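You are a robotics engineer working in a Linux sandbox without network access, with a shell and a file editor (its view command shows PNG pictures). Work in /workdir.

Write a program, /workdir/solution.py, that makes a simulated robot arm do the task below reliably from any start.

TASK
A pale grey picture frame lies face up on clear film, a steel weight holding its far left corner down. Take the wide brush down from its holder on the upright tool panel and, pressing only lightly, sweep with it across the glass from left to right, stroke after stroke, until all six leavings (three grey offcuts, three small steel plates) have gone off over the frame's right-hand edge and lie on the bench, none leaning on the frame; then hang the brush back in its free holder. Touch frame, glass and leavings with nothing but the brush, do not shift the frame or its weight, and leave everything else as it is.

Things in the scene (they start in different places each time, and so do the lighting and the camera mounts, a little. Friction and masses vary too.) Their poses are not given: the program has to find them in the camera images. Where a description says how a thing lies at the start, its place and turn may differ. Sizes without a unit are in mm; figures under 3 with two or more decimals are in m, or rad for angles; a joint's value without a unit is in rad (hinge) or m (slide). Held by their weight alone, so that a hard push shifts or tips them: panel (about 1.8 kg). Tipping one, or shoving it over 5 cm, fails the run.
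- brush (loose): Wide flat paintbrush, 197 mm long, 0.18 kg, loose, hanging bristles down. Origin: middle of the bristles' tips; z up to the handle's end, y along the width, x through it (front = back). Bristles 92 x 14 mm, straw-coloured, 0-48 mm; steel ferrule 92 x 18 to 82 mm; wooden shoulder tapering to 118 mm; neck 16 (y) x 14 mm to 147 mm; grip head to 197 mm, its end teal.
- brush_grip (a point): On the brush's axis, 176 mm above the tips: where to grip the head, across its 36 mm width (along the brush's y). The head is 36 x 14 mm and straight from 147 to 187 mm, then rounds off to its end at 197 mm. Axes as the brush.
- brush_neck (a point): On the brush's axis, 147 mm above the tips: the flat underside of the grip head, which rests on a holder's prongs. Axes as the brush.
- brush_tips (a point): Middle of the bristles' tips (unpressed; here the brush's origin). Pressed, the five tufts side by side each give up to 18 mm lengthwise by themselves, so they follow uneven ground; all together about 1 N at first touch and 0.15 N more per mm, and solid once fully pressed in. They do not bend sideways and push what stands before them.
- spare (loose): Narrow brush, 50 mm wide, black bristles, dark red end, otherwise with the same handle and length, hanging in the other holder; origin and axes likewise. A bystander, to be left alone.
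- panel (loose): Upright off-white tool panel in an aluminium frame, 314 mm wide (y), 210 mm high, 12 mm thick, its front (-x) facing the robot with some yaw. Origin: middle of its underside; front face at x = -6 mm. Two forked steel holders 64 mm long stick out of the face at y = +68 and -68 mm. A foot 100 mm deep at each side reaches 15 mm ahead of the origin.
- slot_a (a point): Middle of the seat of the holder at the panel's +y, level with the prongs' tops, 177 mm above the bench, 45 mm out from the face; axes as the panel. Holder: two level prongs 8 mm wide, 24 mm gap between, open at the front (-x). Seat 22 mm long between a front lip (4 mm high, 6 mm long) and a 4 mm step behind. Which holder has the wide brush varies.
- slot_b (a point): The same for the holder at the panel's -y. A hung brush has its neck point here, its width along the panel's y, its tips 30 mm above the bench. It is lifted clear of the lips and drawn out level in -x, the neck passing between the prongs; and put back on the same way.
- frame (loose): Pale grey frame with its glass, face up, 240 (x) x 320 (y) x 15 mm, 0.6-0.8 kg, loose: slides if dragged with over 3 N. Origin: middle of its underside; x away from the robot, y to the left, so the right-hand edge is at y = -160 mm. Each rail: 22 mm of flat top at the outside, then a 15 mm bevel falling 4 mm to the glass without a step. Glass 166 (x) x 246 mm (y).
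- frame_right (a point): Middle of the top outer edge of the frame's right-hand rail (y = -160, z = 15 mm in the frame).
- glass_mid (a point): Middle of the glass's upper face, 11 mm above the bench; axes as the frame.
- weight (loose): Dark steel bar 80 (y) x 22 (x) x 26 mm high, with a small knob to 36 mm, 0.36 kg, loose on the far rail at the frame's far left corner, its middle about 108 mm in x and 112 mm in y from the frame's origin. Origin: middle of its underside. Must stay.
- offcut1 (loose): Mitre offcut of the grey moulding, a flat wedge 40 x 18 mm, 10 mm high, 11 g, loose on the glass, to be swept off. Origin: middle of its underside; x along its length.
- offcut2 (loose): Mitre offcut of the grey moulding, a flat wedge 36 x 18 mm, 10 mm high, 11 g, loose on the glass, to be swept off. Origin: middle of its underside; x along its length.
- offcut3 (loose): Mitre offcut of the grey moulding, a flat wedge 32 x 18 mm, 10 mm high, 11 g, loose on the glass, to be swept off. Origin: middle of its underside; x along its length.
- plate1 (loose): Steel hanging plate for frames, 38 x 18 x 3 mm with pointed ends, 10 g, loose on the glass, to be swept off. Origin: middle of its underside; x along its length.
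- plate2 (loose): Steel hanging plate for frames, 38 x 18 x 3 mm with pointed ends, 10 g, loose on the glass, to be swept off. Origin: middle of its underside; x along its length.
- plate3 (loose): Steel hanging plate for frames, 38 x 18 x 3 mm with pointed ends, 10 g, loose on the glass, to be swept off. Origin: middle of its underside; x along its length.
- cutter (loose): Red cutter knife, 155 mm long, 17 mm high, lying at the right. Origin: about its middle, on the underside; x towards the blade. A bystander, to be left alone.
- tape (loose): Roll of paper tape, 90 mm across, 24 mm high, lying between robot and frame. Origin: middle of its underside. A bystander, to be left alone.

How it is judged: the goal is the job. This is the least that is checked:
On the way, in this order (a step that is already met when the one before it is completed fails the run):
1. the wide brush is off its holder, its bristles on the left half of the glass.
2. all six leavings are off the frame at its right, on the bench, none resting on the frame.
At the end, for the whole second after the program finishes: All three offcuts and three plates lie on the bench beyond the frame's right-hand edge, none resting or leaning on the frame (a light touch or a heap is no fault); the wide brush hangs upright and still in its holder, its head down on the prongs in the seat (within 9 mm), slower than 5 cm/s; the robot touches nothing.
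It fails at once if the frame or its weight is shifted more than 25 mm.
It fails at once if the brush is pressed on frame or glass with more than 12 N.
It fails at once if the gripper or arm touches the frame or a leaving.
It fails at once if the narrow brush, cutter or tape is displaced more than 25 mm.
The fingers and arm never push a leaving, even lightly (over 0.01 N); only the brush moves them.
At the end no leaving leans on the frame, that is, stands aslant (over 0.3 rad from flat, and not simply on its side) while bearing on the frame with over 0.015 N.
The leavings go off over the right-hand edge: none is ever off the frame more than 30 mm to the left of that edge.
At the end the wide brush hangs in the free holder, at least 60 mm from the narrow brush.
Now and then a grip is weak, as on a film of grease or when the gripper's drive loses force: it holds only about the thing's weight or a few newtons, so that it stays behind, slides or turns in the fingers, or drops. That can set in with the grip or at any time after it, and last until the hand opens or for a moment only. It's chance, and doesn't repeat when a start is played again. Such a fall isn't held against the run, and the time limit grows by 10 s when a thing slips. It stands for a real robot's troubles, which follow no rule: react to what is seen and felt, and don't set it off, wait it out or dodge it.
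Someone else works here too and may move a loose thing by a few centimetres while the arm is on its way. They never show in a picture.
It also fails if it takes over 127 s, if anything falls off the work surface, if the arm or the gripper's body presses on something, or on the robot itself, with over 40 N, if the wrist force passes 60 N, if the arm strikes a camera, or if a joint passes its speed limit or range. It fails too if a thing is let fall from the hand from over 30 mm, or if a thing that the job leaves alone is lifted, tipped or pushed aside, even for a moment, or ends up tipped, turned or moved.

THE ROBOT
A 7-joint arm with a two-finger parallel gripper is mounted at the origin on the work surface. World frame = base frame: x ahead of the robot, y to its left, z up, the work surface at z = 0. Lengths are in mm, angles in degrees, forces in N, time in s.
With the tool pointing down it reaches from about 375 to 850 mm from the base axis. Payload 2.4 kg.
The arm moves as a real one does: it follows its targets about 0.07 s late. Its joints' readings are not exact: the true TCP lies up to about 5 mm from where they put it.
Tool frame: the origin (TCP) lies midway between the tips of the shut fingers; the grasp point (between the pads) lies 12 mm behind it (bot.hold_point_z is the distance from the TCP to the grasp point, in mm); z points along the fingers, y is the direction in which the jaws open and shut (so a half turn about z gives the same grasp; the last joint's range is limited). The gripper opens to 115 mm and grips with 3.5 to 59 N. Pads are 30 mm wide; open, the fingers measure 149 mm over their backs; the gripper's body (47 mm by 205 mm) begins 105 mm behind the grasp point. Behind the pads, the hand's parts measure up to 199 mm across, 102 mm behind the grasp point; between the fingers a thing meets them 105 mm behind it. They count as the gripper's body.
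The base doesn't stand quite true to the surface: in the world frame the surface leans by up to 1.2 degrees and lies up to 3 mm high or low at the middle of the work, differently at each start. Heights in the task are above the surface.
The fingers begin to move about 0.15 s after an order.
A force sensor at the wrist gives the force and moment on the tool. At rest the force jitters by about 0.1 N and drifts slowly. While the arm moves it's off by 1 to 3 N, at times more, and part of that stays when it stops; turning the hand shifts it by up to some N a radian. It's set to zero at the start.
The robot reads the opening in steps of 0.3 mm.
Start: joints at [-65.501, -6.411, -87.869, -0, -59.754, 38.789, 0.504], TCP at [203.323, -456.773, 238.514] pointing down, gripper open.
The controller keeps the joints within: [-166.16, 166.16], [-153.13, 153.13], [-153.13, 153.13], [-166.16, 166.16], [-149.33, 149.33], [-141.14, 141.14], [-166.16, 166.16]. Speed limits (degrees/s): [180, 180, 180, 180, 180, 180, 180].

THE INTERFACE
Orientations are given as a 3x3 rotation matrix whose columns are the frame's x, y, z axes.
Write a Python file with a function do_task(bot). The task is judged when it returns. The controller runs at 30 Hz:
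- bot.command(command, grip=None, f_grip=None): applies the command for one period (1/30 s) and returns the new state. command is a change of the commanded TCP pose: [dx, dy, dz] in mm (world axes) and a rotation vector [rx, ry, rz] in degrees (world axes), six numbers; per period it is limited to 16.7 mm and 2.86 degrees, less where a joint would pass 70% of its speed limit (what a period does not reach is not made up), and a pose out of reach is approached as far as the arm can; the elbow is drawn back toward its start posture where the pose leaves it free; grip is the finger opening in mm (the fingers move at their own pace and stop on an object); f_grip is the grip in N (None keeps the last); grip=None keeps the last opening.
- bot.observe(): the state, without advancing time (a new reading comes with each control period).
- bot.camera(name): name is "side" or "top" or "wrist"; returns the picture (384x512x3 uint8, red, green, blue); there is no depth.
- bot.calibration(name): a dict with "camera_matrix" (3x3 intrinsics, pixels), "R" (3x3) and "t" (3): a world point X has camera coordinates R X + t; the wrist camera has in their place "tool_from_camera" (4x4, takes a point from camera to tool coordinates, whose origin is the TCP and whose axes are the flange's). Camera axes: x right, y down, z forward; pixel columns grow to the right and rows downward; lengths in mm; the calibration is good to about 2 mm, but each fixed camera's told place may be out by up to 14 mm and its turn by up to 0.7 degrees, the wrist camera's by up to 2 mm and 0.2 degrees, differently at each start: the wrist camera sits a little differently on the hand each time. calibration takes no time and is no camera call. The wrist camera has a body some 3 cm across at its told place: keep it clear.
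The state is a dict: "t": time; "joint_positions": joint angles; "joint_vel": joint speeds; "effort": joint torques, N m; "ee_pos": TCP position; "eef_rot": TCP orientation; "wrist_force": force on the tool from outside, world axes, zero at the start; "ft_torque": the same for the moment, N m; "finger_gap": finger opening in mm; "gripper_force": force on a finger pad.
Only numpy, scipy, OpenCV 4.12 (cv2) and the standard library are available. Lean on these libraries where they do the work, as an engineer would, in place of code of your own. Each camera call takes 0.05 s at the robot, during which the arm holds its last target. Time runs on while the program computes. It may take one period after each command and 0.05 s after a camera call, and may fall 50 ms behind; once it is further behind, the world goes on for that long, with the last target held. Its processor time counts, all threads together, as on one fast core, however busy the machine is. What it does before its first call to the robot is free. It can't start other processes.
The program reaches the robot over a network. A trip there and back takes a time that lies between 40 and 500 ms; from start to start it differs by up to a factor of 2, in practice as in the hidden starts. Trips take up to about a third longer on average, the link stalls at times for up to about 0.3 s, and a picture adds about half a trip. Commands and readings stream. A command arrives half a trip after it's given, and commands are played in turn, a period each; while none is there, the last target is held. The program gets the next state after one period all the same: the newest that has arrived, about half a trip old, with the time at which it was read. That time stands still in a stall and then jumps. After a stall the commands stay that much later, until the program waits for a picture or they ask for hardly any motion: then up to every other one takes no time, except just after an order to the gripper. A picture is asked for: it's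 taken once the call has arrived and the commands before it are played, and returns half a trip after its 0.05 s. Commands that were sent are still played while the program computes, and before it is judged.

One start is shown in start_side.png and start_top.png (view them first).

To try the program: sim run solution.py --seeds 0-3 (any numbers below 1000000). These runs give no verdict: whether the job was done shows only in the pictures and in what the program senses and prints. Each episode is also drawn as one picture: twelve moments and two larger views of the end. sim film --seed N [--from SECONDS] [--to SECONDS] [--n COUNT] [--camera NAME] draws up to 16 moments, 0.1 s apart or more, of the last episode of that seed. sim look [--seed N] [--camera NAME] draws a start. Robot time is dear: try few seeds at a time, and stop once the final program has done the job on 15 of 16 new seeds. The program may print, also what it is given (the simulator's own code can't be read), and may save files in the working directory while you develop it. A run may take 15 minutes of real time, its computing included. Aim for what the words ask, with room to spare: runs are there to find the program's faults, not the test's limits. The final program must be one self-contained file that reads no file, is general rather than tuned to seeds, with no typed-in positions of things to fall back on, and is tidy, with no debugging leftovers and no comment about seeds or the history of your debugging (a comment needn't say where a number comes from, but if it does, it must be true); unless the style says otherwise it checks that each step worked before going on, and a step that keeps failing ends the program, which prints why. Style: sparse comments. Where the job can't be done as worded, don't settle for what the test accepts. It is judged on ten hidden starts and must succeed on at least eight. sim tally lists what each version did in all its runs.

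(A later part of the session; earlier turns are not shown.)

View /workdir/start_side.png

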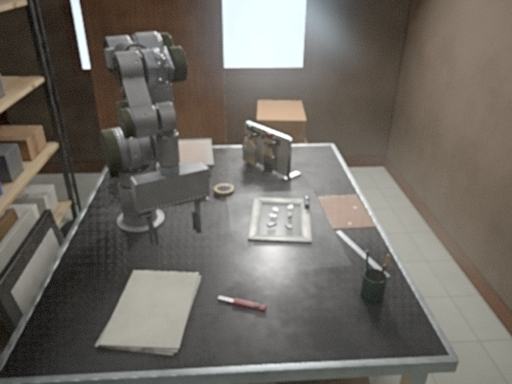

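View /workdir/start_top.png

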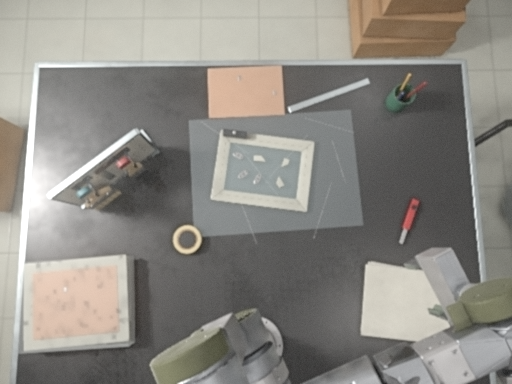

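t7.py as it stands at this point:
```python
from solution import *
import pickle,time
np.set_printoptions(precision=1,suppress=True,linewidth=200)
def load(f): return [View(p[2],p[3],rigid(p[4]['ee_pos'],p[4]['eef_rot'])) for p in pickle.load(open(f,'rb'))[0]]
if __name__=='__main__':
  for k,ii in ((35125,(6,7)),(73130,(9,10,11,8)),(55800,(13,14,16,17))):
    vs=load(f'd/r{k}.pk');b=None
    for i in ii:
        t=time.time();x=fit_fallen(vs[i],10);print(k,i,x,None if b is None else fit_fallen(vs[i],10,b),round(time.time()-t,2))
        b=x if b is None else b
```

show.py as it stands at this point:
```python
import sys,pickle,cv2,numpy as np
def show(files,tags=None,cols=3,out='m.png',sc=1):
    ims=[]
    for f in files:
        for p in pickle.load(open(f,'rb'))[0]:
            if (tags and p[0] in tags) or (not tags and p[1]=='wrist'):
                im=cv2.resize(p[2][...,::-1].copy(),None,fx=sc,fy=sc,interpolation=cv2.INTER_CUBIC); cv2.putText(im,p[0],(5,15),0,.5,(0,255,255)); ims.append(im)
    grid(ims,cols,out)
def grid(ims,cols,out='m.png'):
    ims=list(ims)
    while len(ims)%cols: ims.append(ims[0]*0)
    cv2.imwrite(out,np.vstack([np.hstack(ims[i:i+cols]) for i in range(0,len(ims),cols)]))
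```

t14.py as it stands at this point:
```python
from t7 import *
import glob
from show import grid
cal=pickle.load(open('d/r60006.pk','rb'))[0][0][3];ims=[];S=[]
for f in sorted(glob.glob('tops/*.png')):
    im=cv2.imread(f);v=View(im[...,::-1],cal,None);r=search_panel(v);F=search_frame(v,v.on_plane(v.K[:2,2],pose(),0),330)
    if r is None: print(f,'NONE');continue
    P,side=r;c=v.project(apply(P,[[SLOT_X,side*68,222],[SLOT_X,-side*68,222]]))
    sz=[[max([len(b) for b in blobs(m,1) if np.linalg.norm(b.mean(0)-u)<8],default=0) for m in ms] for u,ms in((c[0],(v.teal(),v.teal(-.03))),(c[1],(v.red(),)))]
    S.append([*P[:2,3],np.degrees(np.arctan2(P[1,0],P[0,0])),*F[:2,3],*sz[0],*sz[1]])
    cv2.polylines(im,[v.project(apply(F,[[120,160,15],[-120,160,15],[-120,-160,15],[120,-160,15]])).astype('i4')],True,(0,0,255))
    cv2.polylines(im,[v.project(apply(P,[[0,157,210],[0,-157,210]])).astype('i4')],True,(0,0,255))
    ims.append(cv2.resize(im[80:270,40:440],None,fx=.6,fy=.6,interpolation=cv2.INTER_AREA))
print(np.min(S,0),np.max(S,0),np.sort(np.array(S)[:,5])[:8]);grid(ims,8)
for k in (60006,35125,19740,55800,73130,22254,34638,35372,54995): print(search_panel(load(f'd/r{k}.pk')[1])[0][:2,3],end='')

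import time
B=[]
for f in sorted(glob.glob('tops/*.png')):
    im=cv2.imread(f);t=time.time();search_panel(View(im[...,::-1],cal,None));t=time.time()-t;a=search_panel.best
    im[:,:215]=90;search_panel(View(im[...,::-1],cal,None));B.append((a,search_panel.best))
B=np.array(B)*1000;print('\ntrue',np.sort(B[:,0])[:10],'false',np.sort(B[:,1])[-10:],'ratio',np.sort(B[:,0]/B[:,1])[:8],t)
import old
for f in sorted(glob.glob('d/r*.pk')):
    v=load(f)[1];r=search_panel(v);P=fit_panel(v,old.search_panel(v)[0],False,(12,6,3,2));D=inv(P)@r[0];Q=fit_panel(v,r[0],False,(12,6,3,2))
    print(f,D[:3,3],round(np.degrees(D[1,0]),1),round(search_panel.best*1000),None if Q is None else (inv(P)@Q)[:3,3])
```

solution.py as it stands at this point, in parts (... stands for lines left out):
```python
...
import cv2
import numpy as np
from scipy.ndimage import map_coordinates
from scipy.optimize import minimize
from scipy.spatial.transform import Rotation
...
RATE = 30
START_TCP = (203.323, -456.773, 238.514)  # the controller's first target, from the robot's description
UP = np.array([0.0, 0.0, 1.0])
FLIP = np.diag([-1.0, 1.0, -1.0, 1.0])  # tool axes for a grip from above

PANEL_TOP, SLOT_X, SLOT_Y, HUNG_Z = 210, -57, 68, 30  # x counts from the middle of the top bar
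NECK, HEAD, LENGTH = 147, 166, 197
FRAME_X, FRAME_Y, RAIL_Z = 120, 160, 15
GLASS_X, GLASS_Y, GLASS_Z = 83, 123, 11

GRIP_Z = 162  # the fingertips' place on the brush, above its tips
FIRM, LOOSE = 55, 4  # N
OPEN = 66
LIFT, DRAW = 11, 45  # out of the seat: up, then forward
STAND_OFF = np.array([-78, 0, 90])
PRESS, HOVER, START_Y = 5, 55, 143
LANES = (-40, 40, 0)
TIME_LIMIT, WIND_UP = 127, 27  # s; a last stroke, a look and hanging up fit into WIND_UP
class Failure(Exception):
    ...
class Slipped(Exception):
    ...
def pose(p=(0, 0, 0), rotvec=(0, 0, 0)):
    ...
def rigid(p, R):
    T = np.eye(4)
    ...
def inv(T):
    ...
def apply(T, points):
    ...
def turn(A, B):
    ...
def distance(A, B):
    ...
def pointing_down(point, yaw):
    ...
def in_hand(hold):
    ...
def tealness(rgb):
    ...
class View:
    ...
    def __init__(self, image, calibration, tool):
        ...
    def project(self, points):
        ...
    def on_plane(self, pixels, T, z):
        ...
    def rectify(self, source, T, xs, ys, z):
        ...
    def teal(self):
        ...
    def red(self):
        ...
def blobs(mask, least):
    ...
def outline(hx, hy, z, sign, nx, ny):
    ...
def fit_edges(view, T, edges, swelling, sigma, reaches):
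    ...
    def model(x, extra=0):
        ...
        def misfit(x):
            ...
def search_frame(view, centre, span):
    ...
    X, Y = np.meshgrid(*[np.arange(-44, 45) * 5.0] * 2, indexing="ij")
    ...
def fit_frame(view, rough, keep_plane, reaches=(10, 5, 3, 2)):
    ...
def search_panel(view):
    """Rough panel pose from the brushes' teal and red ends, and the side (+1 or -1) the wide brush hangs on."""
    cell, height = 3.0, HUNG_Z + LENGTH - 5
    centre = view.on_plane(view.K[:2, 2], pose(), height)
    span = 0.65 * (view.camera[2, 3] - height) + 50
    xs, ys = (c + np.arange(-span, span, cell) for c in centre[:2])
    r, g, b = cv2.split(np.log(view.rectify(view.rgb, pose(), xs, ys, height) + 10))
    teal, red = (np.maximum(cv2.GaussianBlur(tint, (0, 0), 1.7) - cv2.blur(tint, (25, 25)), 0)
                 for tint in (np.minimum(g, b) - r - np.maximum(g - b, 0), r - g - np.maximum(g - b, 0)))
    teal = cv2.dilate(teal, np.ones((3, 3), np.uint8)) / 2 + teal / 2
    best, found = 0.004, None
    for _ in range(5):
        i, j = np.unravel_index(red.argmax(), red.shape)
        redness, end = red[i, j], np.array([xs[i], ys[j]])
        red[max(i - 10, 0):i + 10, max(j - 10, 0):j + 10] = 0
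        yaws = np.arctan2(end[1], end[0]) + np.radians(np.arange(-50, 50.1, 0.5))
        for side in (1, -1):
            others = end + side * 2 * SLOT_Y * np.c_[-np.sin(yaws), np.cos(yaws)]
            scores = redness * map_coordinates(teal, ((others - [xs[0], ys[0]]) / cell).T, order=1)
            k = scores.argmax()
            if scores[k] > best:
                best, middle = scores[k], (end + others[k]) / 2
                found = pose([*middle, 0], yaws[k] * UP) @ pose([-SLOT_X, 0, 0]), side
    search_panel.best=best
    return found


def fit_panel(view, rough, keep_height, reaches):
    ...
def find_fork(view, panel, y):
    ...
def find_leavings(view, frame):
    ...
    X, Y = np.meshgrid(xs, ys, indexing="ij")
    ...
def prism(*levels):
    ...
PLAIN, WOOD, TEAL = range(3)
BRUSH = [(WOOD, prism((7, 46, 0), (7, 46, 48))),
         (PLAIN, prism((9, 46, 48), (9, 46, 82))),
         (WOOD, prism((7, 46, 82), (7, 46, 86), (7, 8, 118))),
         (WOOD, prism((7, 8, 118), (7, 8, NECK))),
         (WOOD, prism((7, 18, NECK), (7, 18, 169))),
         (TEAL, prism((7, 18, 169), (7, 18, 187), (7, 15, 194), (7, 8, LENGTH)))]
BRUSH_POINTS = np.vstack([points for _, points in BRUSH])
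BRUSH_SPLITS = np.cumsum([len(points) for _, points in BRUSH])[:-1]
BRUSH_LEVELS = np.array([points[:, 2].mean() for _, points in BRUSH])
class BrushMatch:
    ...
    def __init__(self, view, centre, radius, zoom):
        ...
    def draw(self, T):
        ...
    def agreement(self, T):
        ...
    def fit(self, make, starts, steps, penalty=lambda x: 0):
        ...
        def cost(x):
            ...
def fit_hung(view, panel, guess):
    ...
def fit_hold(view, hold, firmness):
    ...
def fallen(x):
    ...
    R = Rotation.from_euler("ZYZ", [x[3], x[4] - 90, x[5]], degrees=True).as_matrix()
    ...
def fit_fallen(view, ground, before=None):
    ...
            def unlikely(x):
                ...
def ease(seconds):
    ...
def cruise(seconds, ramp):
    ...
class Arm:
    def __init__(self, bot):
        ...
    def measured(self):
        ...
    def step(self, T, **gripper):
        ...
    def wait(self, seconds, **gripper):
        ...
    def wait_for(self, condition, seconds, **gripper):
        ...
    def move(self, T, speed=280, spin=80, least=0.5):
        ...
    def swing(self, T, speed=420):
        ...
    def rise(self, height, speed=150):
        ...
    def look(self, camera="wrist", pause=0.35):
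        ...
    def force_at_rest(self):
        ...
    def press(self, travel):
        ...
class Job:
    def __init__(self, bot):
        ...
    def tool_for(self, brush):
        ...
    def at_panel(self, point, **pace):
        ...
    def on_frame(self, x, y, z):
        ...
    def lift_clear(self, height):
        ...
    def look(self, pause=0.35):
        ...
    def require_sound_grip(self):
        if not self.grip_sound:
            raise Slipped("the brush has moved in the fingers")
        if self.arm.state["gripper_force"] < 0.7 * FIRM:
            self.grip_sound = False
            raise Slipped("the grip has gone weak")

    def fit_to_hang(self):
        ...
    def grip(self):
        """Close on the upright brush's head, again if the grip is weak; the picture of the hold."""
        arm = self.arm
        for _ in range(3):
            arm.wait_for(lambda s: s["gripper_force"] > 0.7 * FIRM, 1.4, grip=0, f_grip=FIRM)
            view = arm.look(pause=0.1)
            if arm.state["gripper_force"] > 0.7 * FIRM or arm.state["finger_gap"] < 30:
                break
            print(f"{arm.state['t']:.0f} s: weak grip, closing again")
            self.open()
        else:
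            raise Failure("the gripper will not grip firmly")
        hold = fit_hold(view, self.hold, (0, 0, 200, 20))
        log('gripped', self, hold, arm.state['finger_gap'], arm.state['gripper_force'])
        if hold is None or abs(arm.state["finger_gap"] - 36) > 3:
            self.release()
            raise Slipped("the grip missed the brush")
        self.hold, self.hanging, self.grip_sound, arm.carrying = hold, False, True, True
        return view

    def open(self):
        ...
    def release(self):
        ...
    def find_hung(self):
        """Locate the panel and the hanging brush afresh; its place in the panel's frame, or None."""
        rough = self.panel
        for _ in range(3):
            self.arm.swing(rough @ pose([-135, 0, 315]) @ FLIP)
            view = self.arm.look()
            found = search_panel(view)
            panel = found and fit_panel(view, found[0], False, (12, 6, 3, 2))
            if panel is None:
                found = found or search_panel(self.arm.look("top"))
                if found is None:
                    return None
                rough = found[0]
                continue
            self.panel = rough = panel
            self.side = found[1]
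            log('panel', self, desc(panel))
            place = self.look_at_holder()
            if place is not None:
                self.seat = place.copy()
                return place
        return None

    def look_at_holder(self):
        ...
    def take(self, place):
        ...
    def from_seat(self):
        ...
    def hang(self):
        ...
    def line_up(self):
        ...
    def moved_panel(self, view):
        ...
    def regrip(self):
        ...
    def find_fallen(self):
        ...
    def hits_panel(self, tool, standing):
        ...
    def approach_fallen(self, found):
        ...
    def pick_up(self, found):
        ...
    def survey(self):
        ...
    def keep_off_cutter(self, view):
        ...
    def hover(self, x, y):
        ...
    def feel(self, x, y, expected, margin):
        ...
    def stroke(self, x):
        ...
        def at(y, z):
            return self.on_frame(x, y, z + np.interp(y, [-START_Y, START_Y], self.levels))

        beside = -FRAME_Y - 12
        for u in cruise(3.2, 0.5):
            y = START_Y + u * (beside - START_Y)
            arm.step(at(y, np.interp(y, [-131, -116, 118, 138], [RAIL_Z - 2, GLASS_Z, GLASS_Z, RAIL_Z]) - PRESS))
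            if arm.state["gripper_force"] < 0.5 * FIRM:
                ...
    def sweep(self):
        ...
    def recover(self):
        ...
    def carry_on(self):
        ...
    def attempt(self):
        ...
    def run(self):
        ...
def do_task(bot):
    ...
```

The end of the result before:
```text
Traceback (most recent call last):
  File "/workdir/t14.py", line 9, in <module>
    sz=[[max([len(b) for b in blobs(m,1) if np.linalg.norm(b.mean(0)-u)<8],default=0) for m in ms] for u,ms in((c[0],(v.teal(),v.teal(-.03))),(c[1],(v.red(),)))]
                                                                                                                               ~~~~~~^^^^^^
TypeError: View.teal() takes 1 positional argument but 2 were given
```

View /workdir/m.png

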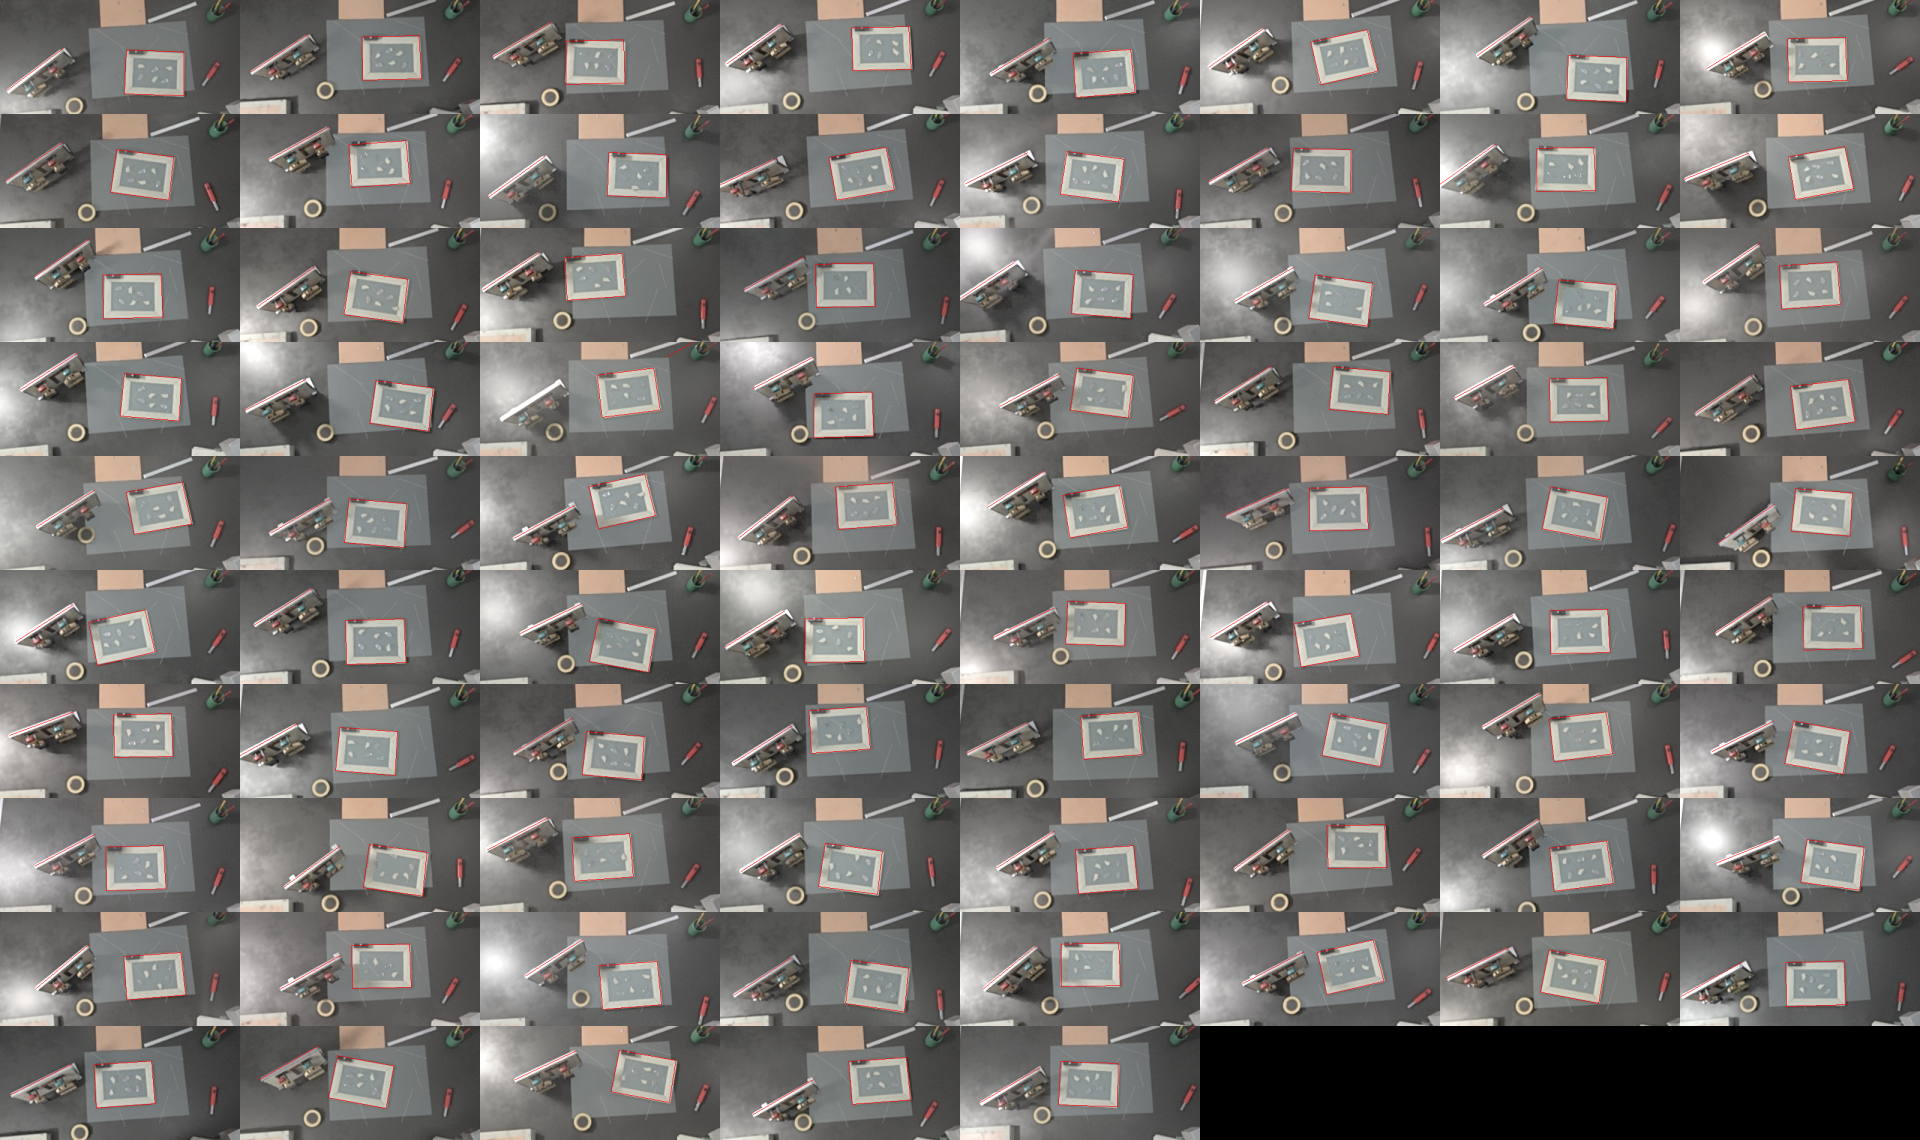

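```bash
cd /workdir; sed -i 's/v.teal(-.03)/v.teal()/' t14.py; python3 t14.py
```

```text
[ 451.7 -540.8  -52.9  419.8 -251.7    0.     0.     0. ] [850.7 421.8  40.1 604.8  33.3  94.   94.  108. ] [0. 0. 0. 0. 0. 0. 0. 0.]
[541.2 310.6][483.  329.4][593.7 228.2][528.  418.2][616.4 333.2][500.5 339.5][630.6 301.4][652.6 274.4][527.4 338.7]
true [54.  55.2 56.6 57.4 59.7 60.7 65.4 68.1 68.2 69.5] false [ 84.6  85.4  86.5  86.7  87.7  91.7  93.1 100.3 104.9 106.7] ratio [1. 1. 1. 1. 1. 1. 1. 1.] 0.018017053604125977
Traceback (most recent call last):
  File "/workdir/t14.py", line 25, in <module>
    v=load(f)[1];r=search_panel(v);P=fit_panel(v,old.search_panel(v)[0],False,(12,6,3,2));D=inv(P)@r[0];Q=fit_panel(v,r[0],False,(12,6,3,2))
                                                 ~~~~~~~~~~~~~~~~~~~^^^
TypeError: 'NoneType' object is not subscriptable
```

```bash
cd /workdir; cat > t15.py <<'E'
from t7 import *
import glob
from show import grid
cal=pickle.load(open('d/r60006.pk','rb'))[0][0][3];ims=[]
for k in (500,550,553,554,526,206):
    im=cv2.imread(f'tops/{k}.png');v=View(im[...,::-1],cal,None);P,side=search_panel(v)
    c=v.project(apply(P,[[SLOT_X,side*68,222],[SLOT_X,-side*68,222]]))
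    r,g,b=cv2.split(np.log(v.rgb+10));t,rd=(np.maximum(cv2.GaussianBlur(x,(0,0),1.7)-cv2.blur(x,(25,25)),0) for x in (np.minimum(g,b)-r-np.maximum(g-b,0),r-g-np.maximum(g-b,0)))
    m=np.clip(np.dstack([t,t,rd])*1000,0,255).astype('u1')
    cv2.polylines(im,[c.astype('i4')],0,(0,255,255));ims+=[im,m]
grid(ims,4)
E
python3 t15.py
```

View /workdir/m.png

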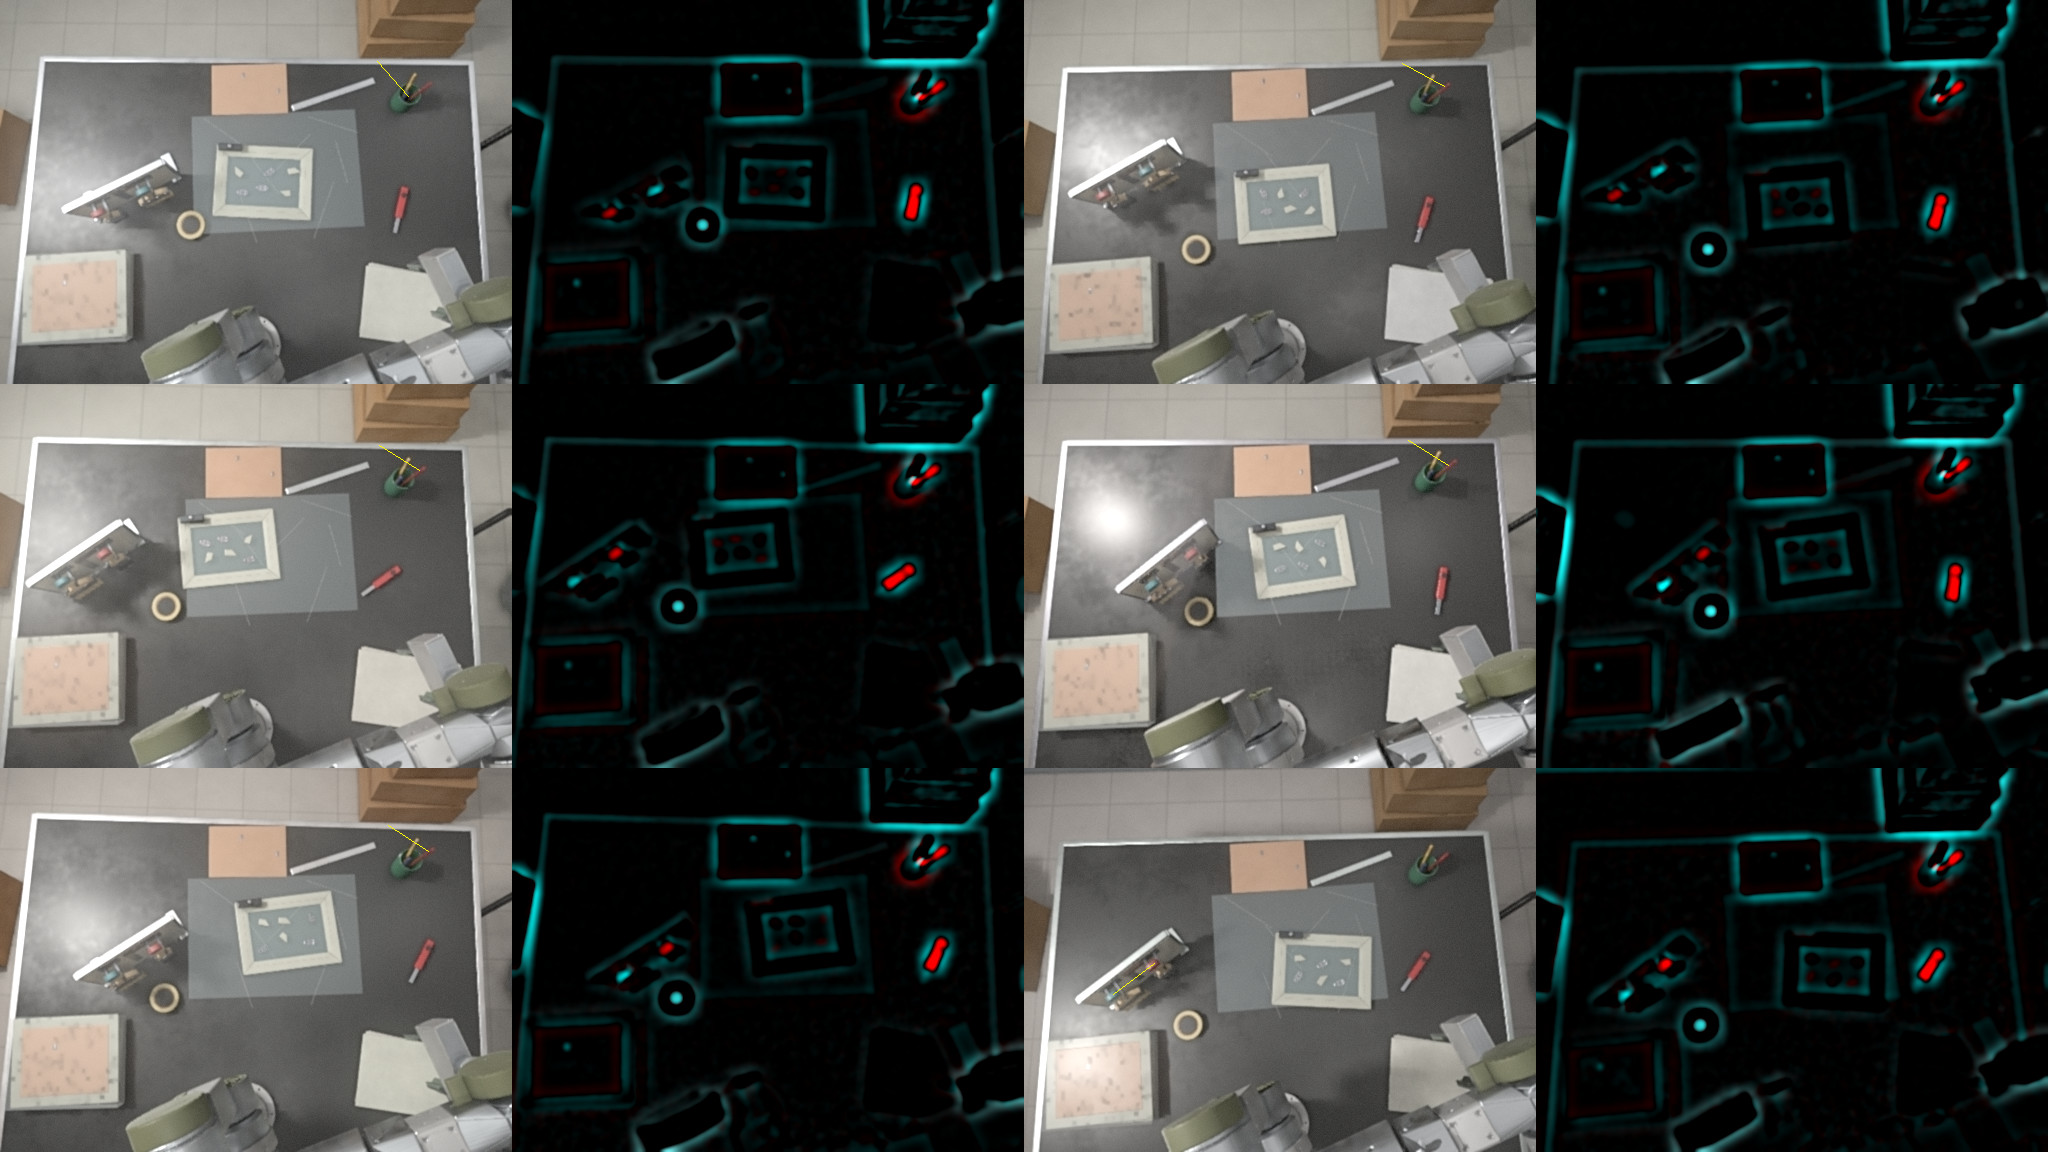

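```bash
cd /workdir; python3 - <<'E'
s=open('p10.py').read()
i=s.index("    r, g, b = cv2.split(np.log(view.rectify");j=s.index("    teal = cv2.dilate")
s=s[:i]+'''    flat = np.log(view.rectify(view.rgb, pose(), xs, ys, height) + 10)
    balance = np.median((flat - flat[..., 1:2])[::4, ::4], axis=(0, 1))
    r, g, b = cv2.split(flat - balance.astype(np.float32))
    tints = (np.maximum(tint - np.maximum(g - b, 0), 0) for tint in (np.minimum(g, b) - r, r - g))
    teal, red = (np.maximum(cv2.GaussianBlur(t, (0, 0), 1.7) - cv2.blur(t, (25, 25)), 0) for t in tints)
'''+s[j:]
open('p10.py','w').write(s)
s=open('t14.py').read().replace("v=load(f)[1];r=search_panel(v);","v=load(f)[1]\n    if old.search_panel(v) is None: continue\n    r=search_panel(v);")
open('t14.py','w').write(s)
E
cp solution_log.py solution.py; python3 p10.py; python3 t14.py
```

```text
[ 451.7  196.4   20.6  419.8 -251.7    0.     0.     0. ] [663.3 447.7  40.1 604.8  33.3  94.   94.  108. ] [ 0.  0.  0.  0.  0. 10. 17. 22.]
[540.5 310.7][483.  329.4][593.7 228.2][528.  418.2][616.4 333.2][500.5 339.5][630.6 301.4][652.6 274.4][527.1 337.9]
true [16.6 19.9 20.  23.7 25.4 29.6 30.2 33.2 34.5 36.3] false [ 5.9  6.1  6.4  6.4  7.5  7.9  8.4  9.5  9.9 15. ] ratio [4.1 4.3 4.8 4.8 4.8 5.  5.9 6.4] 0.018670082092285156
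d/r19740.pk [ 1.8 -0.1 -0.2] 0.2 83 [ 0. -0. -0.]
d/r22254.pk [ 2.7 -5.9  1.6] -0.0 87 [ 0. -0. -0.]
d/r34638.pk [  1.4 -11.   -3.1] 0.1 102 [ 0. -0. -0.]
d/r35125.pk [ 1.5 -7.3 -6.4] -0.1 98 [ 0. -0. -0.]
d/r35372.pk [ 1.5 -3.  -2.9] 0.5 91 [ 0. -0. -0.]
d/r54995.pk [ 1.7 -5.6 -3.3] 0.3 89 [-0. -0.  0.]
d/r55800.pk [ 2.  -7.8 -7.7] 0.1 103 [-0. -0.  0.]
d/r60006.pk [ 1.2 -7.9  3. ] 0.3 68 [ 0. -0. -0.]
d/r73130.pk [ 2.4 -6.8  2.1] 0.3 93 [ 0. -0. -0.]
```

```bash
cd /workdir; sed -i 's/best, found = 0.004/best, found = 0.007/; s/found\[0\], False, (12, 6, 3, 2)/found[0], False, (18, 9, 4, 2)/' cand.py solution.py; sed -i 's/Q=fit_panel(v,r\[0\],False,(12,6,3,2))/Q=fit_panel(v,r[0],False,(18,9,4,2))/' t14.py; python3 t14.py | tail -9; cp cand.py solution_log.py; grep -v '^ *log(' cand.py > solution.py; grep -n "\.best\|log(" solution.py
```

View /workdir/m.png

```text
d/r19740.pk [ 1.8 -0.1 -0.2] 0.2 83 [ 0.  0. -0.]
d/r22254.pk [ 2.7 -5.9  1.6] -0.0 87 [-0. -0.  0.]
d/r34638.pk [  1.4 -11.   -3.1] 0.1 102 [ 0. -0.  0.]
d/r35125.pk [ 1.5 -7.3 -6.4] -0.1 98 [ 0.  0. -0.]
d/r35372.pk [ 1.5 -3.  -2.9] 0.5 91 [ 0.  0. -0.]
d/r54995.pk [ 1.7 -5.6 -3.3] 0.3 89 [ 0.  0. -0.]
d/r55800.pk [ 2.  -7.8 -7.7] 0.1 103 [ 0.  0. -0.]
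d/r60006.pk [ 1.2 -7.9  3. ] 0.3 68 [-0.  0.  0.]
d/r73130.pk [ 2.4 -6.8  2.1] 0.3 93 [-0. -0.  0.]
214:    flat = np.log(view.rectify(view.rgb, pose(), xs, ys, height) + 10)
248:    flat = np.log(view.rectify(view.grey, panel, np.arange(-66, -20, 0.5), y + across, HUNG_Z + NECK) + 5)
261:    r, g, b = cv2.split(np.log(cv2.GaussianBlur(view.rectify(view.rgb, frame, xs, ys, 13), (0, 0), 1) + 5))
```

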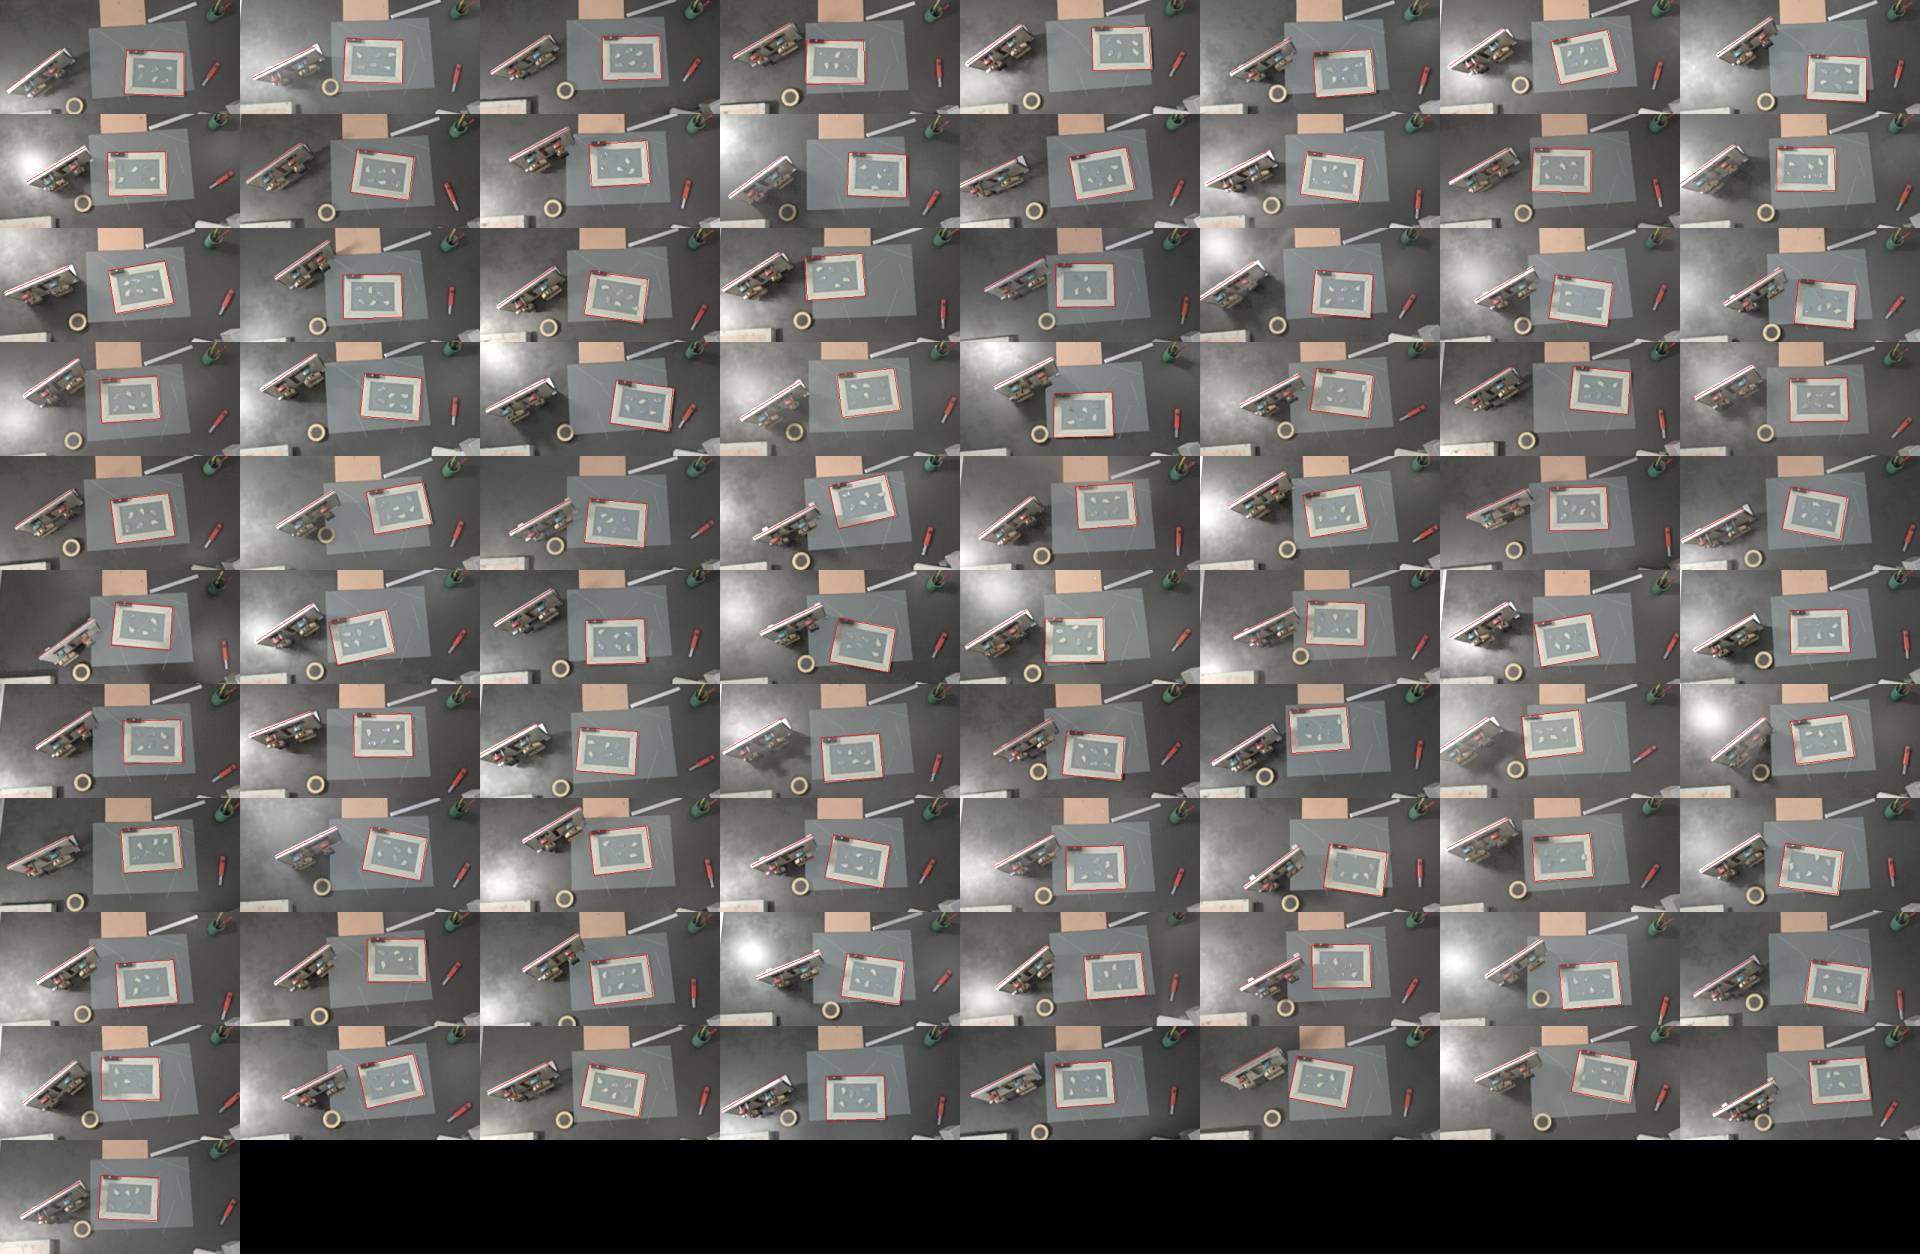

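```bash
cd /workdir; cat solution_log.py rec.py > dev.py; sim run dev.py --seeds 500,525 | tee o.txt | grep -v hover; K=($(grep saved o.txt | awk '{print $2}')); python3 - ${K[@]} <<'E'
import sys
from show import *
ims=[]
for k in sys.argv[1:]:
    P=pickle.load(open(f'd/r{k}.pk','rb'))[0]
    S=[p for p in P if 355<p[4]['ee_pos'][2]<380]
    ims+=[p[2][...,::-1] for p in [P[1],S[0] if S else P[0],S[-1] if S else P[0],P[-1]]]
grid(ims,4)
E
```

View /workdir/m.png

```text
seed 500: ran (76.02 s, 1.77 s of it while the program computed)
  peaks (forces smoothed over 0.04 s; joint_speed as a share of its limit): {'wrist_N': 8.46, 'joint_speed': 0.66}
  printed:
    4.9 panel [469.19 388.2   -4.93] ypr [27.  0. -0.]
    6.4 hung [-56.29 -64.9   27.99]
    9.0 gripped [  0.45  -1.39 162.     0.49] 35.73 55.0
    10.5 hold [  0.45  -1.39 162.     0.49] 55.0
    12.4 hold [  0.44  -1.39 160.63  -0.29] 55.0
    12.4 out [ 1.11  0.8  -0.  ] ypr [-0.12  0.   -0.  ] [-56.29 -64.9   27.81]
    16.1 hold [  0.21  -1.41 162.67   0.26] 55.0
    16.1 frame [518.63 -33.48  -0.12] ypr [-2.89 -0.74 -0.68] [0.96 0.99]
    16.1 leavings [array([ 41., -98.]), array([-39.,  68.]), array([27., 84.]), array([-21.,   3.]), array([ 34., -20.]), array([-36., -79.])] -188
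    18.9 hold [  0.49  -1.53 161.87   0.1 ] 55.0
    22.3 feel 0.52
    25.2 hold [  0.44  -1.49 162.21   0.11] 55.0
    28.9 feel -0.8
    36.4 hold [  0.71  -1.39 161.3   -0.37] 55.0
    39.9 feel -2.08
    47.4 hold [  0.48  -1.4  162.29  -0.82] 55.0
    50.8 feel -1.25
    58.6 hold [  0.45  -1.33 162.08  -0.37] 55.0
    58.6 frame [517.54 -33.15  -0.14] ypr [-2.9  -0.74 -0.68] [0.95 1.  ]
    58.6 leavings [] -188
    61.5 hold [  0.45  -1.41 160.3   -1.  ] 55.0
    61.5 back [ 0.2 -1.5 -0. ] ypr [ 0.09  0.   -0.  ]
    63.2 hold [  0.46  -1.4  160.39  -0.98] 55.0
    63.2 in [-0.26  1.55 -0.  ] ypr [-0.1  0.  -0. ]
    63.2 fork -65.82 -67.32
    65.3 push -0.07
    66.5 hold [  0.6   -1.37 161.72   0.13] 55.0
    70.4 hung [-57.07 -66.22  28.48]
    done: the frame is clear and the brush hangs in its holder
    END 70.4917
    saved 28488
seed 525: ran (94.12 s, 2.47 s of it while the program computed)
  peaks (forces smoothed over 0.04 s; joint_speed as a share of its limit): {'wrist_N': 6.11, 'joint_speed': 0.63}
  printed:
    4.7 panel [519.01 413.94   5.46] ypr [27.22 -0.   -0.  ]
    6.2 hung [-55.64  68.78  34.94]
    8.3 gripped [  0.98  -0.74 162.    -0.7 ] 35.73 39.03
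    9.7 hold [  0.96  -0.75 162.14  -0.72] 39.02
    11.4 hold [  0.98  -0.74 162.    -0.72] 39.02
    11.4 out [-0.51  1.06 -0.  ] ypr [ 0.1  0.  -0. ] [-55.64  68.78  34.5 ]
    16.5 hold [  0.98  -0.72 164.46  -1.48] 39.02
    16.5 frame [ 499.99 -207.71   -1.14] ypr [-10.23  -0.78   0.24] [0.95 1.  ]
    16.5 leavings [array([-25.,  81.]), array([21.,  4.]), array([-32., -60.]), array([31., 74.]), array([ 42., -80.]), array([-31.,  -9.])] -176
    19.1 hold [  0.97  -0.89 163.6   -1.35] 39.02
    21.8 feel 6.72
    24.4 hold [  0.86  -0.75 172.24   7.32] 55.0
    24 s: the brush has moved in the fingers
    26.3 hold [  0.8   -0.76 172.37   7.1 ] 55.0
    29.6 feel 2.85
    32.1 gripped [ -2.04  -0.89 162.    -0.11] 35.73 55.0
    35.3 hold [ -2.03  -0.87 160.91  -0.39] 55.0
    35.3 frame [ 499.34 -207.04   -1.14] ypr [-10.19  -0.78   0.24] [0.94 1.  ]
    35.3 leavings [array([-24.,  81.]), array([21.,  4.]), array([-32., -60.]), array([31., 75.]), array([-31.,  -9.]), array([ 43., -80.])] -176
    37.9 hold [ -2.03  -0.89 161.3   -0.56] 55.0
    41.3 feel -1.58
    43.9 hold [ -1.99  -0.9  161.93  -0.33] 55.0
    47.0 feel -0.36
    54.3 hold [ -2.04  -0.92 162.04  -0.81] 55.0
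    57.5 feel -0.41
    64.7 hold [ -2.03  -0.9  161.68  -1.38] 55.0
    67.8 feel -0.43
    75.3 hold [ -2.03  -0.83 160.98  -1.38] 55.0
    75.3 frame [ 499.71 -206.6    -1.14] ypr [-10.11  -0.78   0.24] [0.94 1.  ]
    75.3 leavings [] -176
    79.8 hold [ -2.05  -0.96 160.51  -2.19] 55.0
    79.8 back [-0.5  -0.27 -0.  ] ypr [0.01 0.   0.  ]
    81.4 hold [ -2.02  -0.9  159.68  -1.73] 55.0
    81.4 in [-1.13 -0.14  0.  ] ypr [0.01 0.   0.  ]
    81.4 fork 67.81 67.31
    83.1 push -0.08
    84.2 hold [ -2.03  -0.91 159.92  -2.11] 55.0
    87.7 hung [-54.58  67.14  32.14]
    done: the frame is clear and the brush hangs in its holder
    END 87.725
    saved 28530
seed 500 drawn, picture: /workdir/pics/film_38_500.png
seed 525 drawn, picture: /workdir/pics/film_38_525.png
2 run
```

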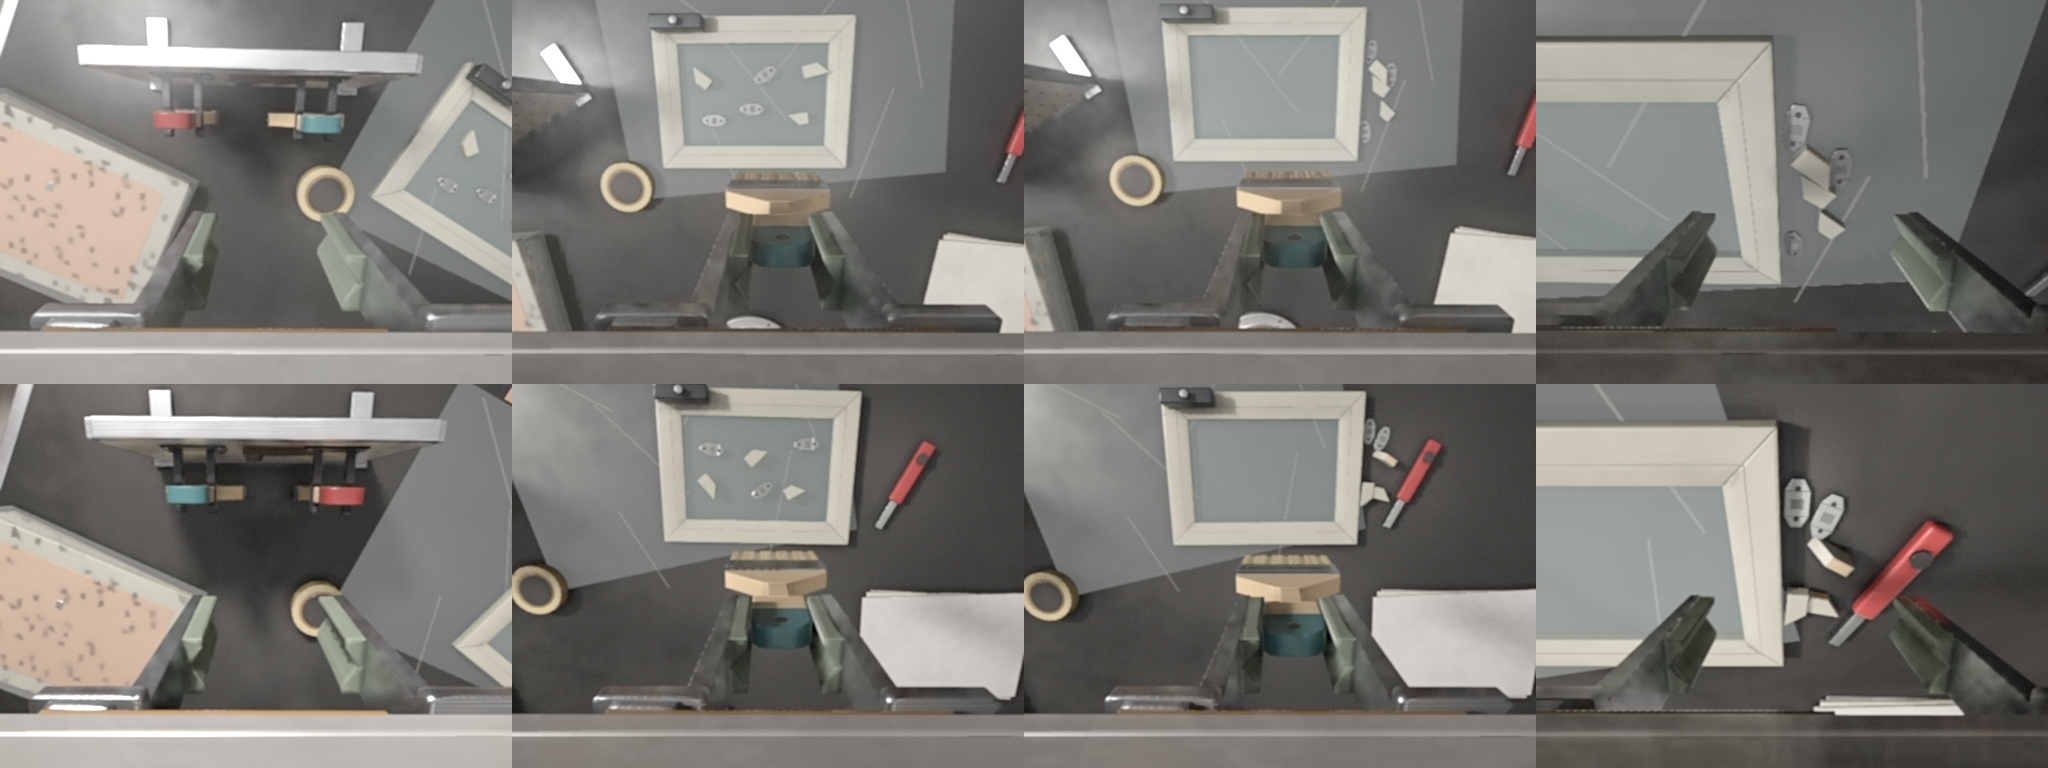

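```bash
cd /workdir; python3 - <<'E'
import pickle,glob,numpy as np
for f in glob.glob('d/r*.pk'):
    L=pickle.load(open(f,'rb'))[1];g=np.array([(s['t'],s['gripper_force']) for c,s in L if abs(s['finger_gap']-36)<1])
    if len(g): print(f,[(round(t,1),round(x)) for t,x in g[(g[:,1]<54)].tolist()][::12][:8])
E
cp solution_log.py solution.py; cat ed.py - > p11.py <<'E'
s=s.replace("0.7 * FIRM","WEAK").replace("0.5 * FIRM","WEAK")
rep("FIRM, LOOSE = 55, 4  # N","FIRM, WEAK, LOOSE = 55, 50, 4  # N")
open('solution_log.py','w').write(s)
open('solution.py','w').write(''.join(l for l in s.splitlines(True) if not l.strip().startswith('log(')))
E
python3 p11.py; grep -n WEAK solution.py; sim run solution.py --seeds 300-307 | grep -v "drawn"
```

```text
d/r54995.pk [(62.8, 20)]
d/r60006.pk [(66.2, 0)]
d/r73130.pk [(7.1, 0), (90.9, 20)]
d/r35125.pk [(7.5, 1), (27.4, 3), (27.8, 4), (28.2, 4), (28.6, 3), (28.9, 3), (29.4, 4), (29.7, 4)]
d/r55800.pk [(16.4, 0), (28.2, 4), (28.5, 4), (29.0, 4), (29.4, 4), (29.8, 4), (30.1, 4), (30.5, 4)]
d/r12348.pk [(10.9, 0), (11.3, 50), (12.3, 50), (12.8, 50), (13.2, 50), (14.2, 50), (14.6, 50), (15.0, 50)]
d/r19740.pk [(58.1, 0)]
d/r35372.pk [(6.6, 0), (7.6, 14)]
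d/r52039.pk [(10.2, 50), (10.6, 50), (11.0, 50), (11.8, 50), (12.3, 50), (13.2, 50), (13.6, 50), (13.9, 50)]
d/r28488.pk [(68.1, 0)]
d/r34638.pk [(63.1, 20)]
d/r22254.pk [(8.0, 20), (8.4, 20), (8.8, 20), (9.8, 20), (10.1, 20), (11.2, 20), (11.6, 20), (79.3, 20)]
d/r28530.pk [(8.4, 39), (8.8, 39), (9.2, 39), (10.1, 39), (10.6, 39), (11.5, 39), (11.8, 39), (12.3, 39)]
24:FIRM, WEAK, LOOSE = 55, 50, 4  # N
540:        if self.arm.state["gripper_force"] < WEAK:
551:            arm.wait_for(lambda s: s["gripper_force"] > WEAK, 1.4, grip=0, f_grip=FIRM)
553:            if arm.state["gripper_force"] > WEAK or arm.state["finger_gap"] < 30:
853:            if arm.state["gripper_force"] < WEAK:
seed 300: ran (68.62 s, 1.77 s of it while the program computed)
  peaks (forces smoothed over 0.04 s; joint_speed as a share of its limit): {'wrist_N': 4.53, 'joint_speed': 0.53}
  printed:
    done: the frame is clear and the brush hangs in its holder
seed 301: ran (69.31 s, 1.68 s of it while the program computed)
  peaks (forces smoothed over 0.04 s; joint_speed as a share of its limit): {'wrist_N': 7.82, 'joint_speed': 0.47}
  printed:
    done: the frame is clear and the brush hangs in its holder
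seed 302: ran (69.6 s, 1.71 s of it while the program computed)
  peaks (forces smoothed over 0.04 s; joint_speed as a share of its limit): {'wrist_N': 4.88, 'joint_speed': 0.48}
  printed:
    done: the frame is clear and the brush hangs in its holder
seed 303: ran (68.16 s, 1.67 s of it while the program computed)
  peaks (forces smoothed over 0.04 s; joint_speed as a share of its limit): {'wrist_N': 4.61, 'joint_speed': 0.49}
  printed:
    done: the frame is clear and the brush hangs in its holder
seed 304: ran (84.89 s, 2.19 s of it while the program computed)
  peaks (forces smoothed over 0.04 s; joint_speed as a share of its limit): {'wrist_N': 6.7, 'joint_speed': 0.48}
  printed:
    36 s: the brush has moved in the fingers
    done: the frame is clear and the brush hangs in its holder
seed 305: ran (65.78 s, 1.68 s of it while the program computed)
  peaks (forces smoothed over 0.04 s; joint_speed as a share of its limit): {'wrist_N': 6.24, 'joint_speed': 0.49}
  printed:
    done: the frame is clear and the brush hangs in its holder
seed 306: ran (68.61 s, 1.62 s of it while the program computed)
  peaks (forces smoothed over 0.04 s; joint_speed as a share of its limit): {'wrist_N': 6.41, 'joint_speed': 0.47}
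  printed:
    done: the frame is clear and the brush hangs in its holder
seed 307: ran (66.88 s, 1.65 s of it while the program computed)
  peaks (forces smoothed over 0.04 s; joint_speed as a share of its limit): {'wrist_N': 8.16, 'joint_speed': 0.52}
  printed:
    done: the frame is clear and the brush hangs in its holder
8 run
```

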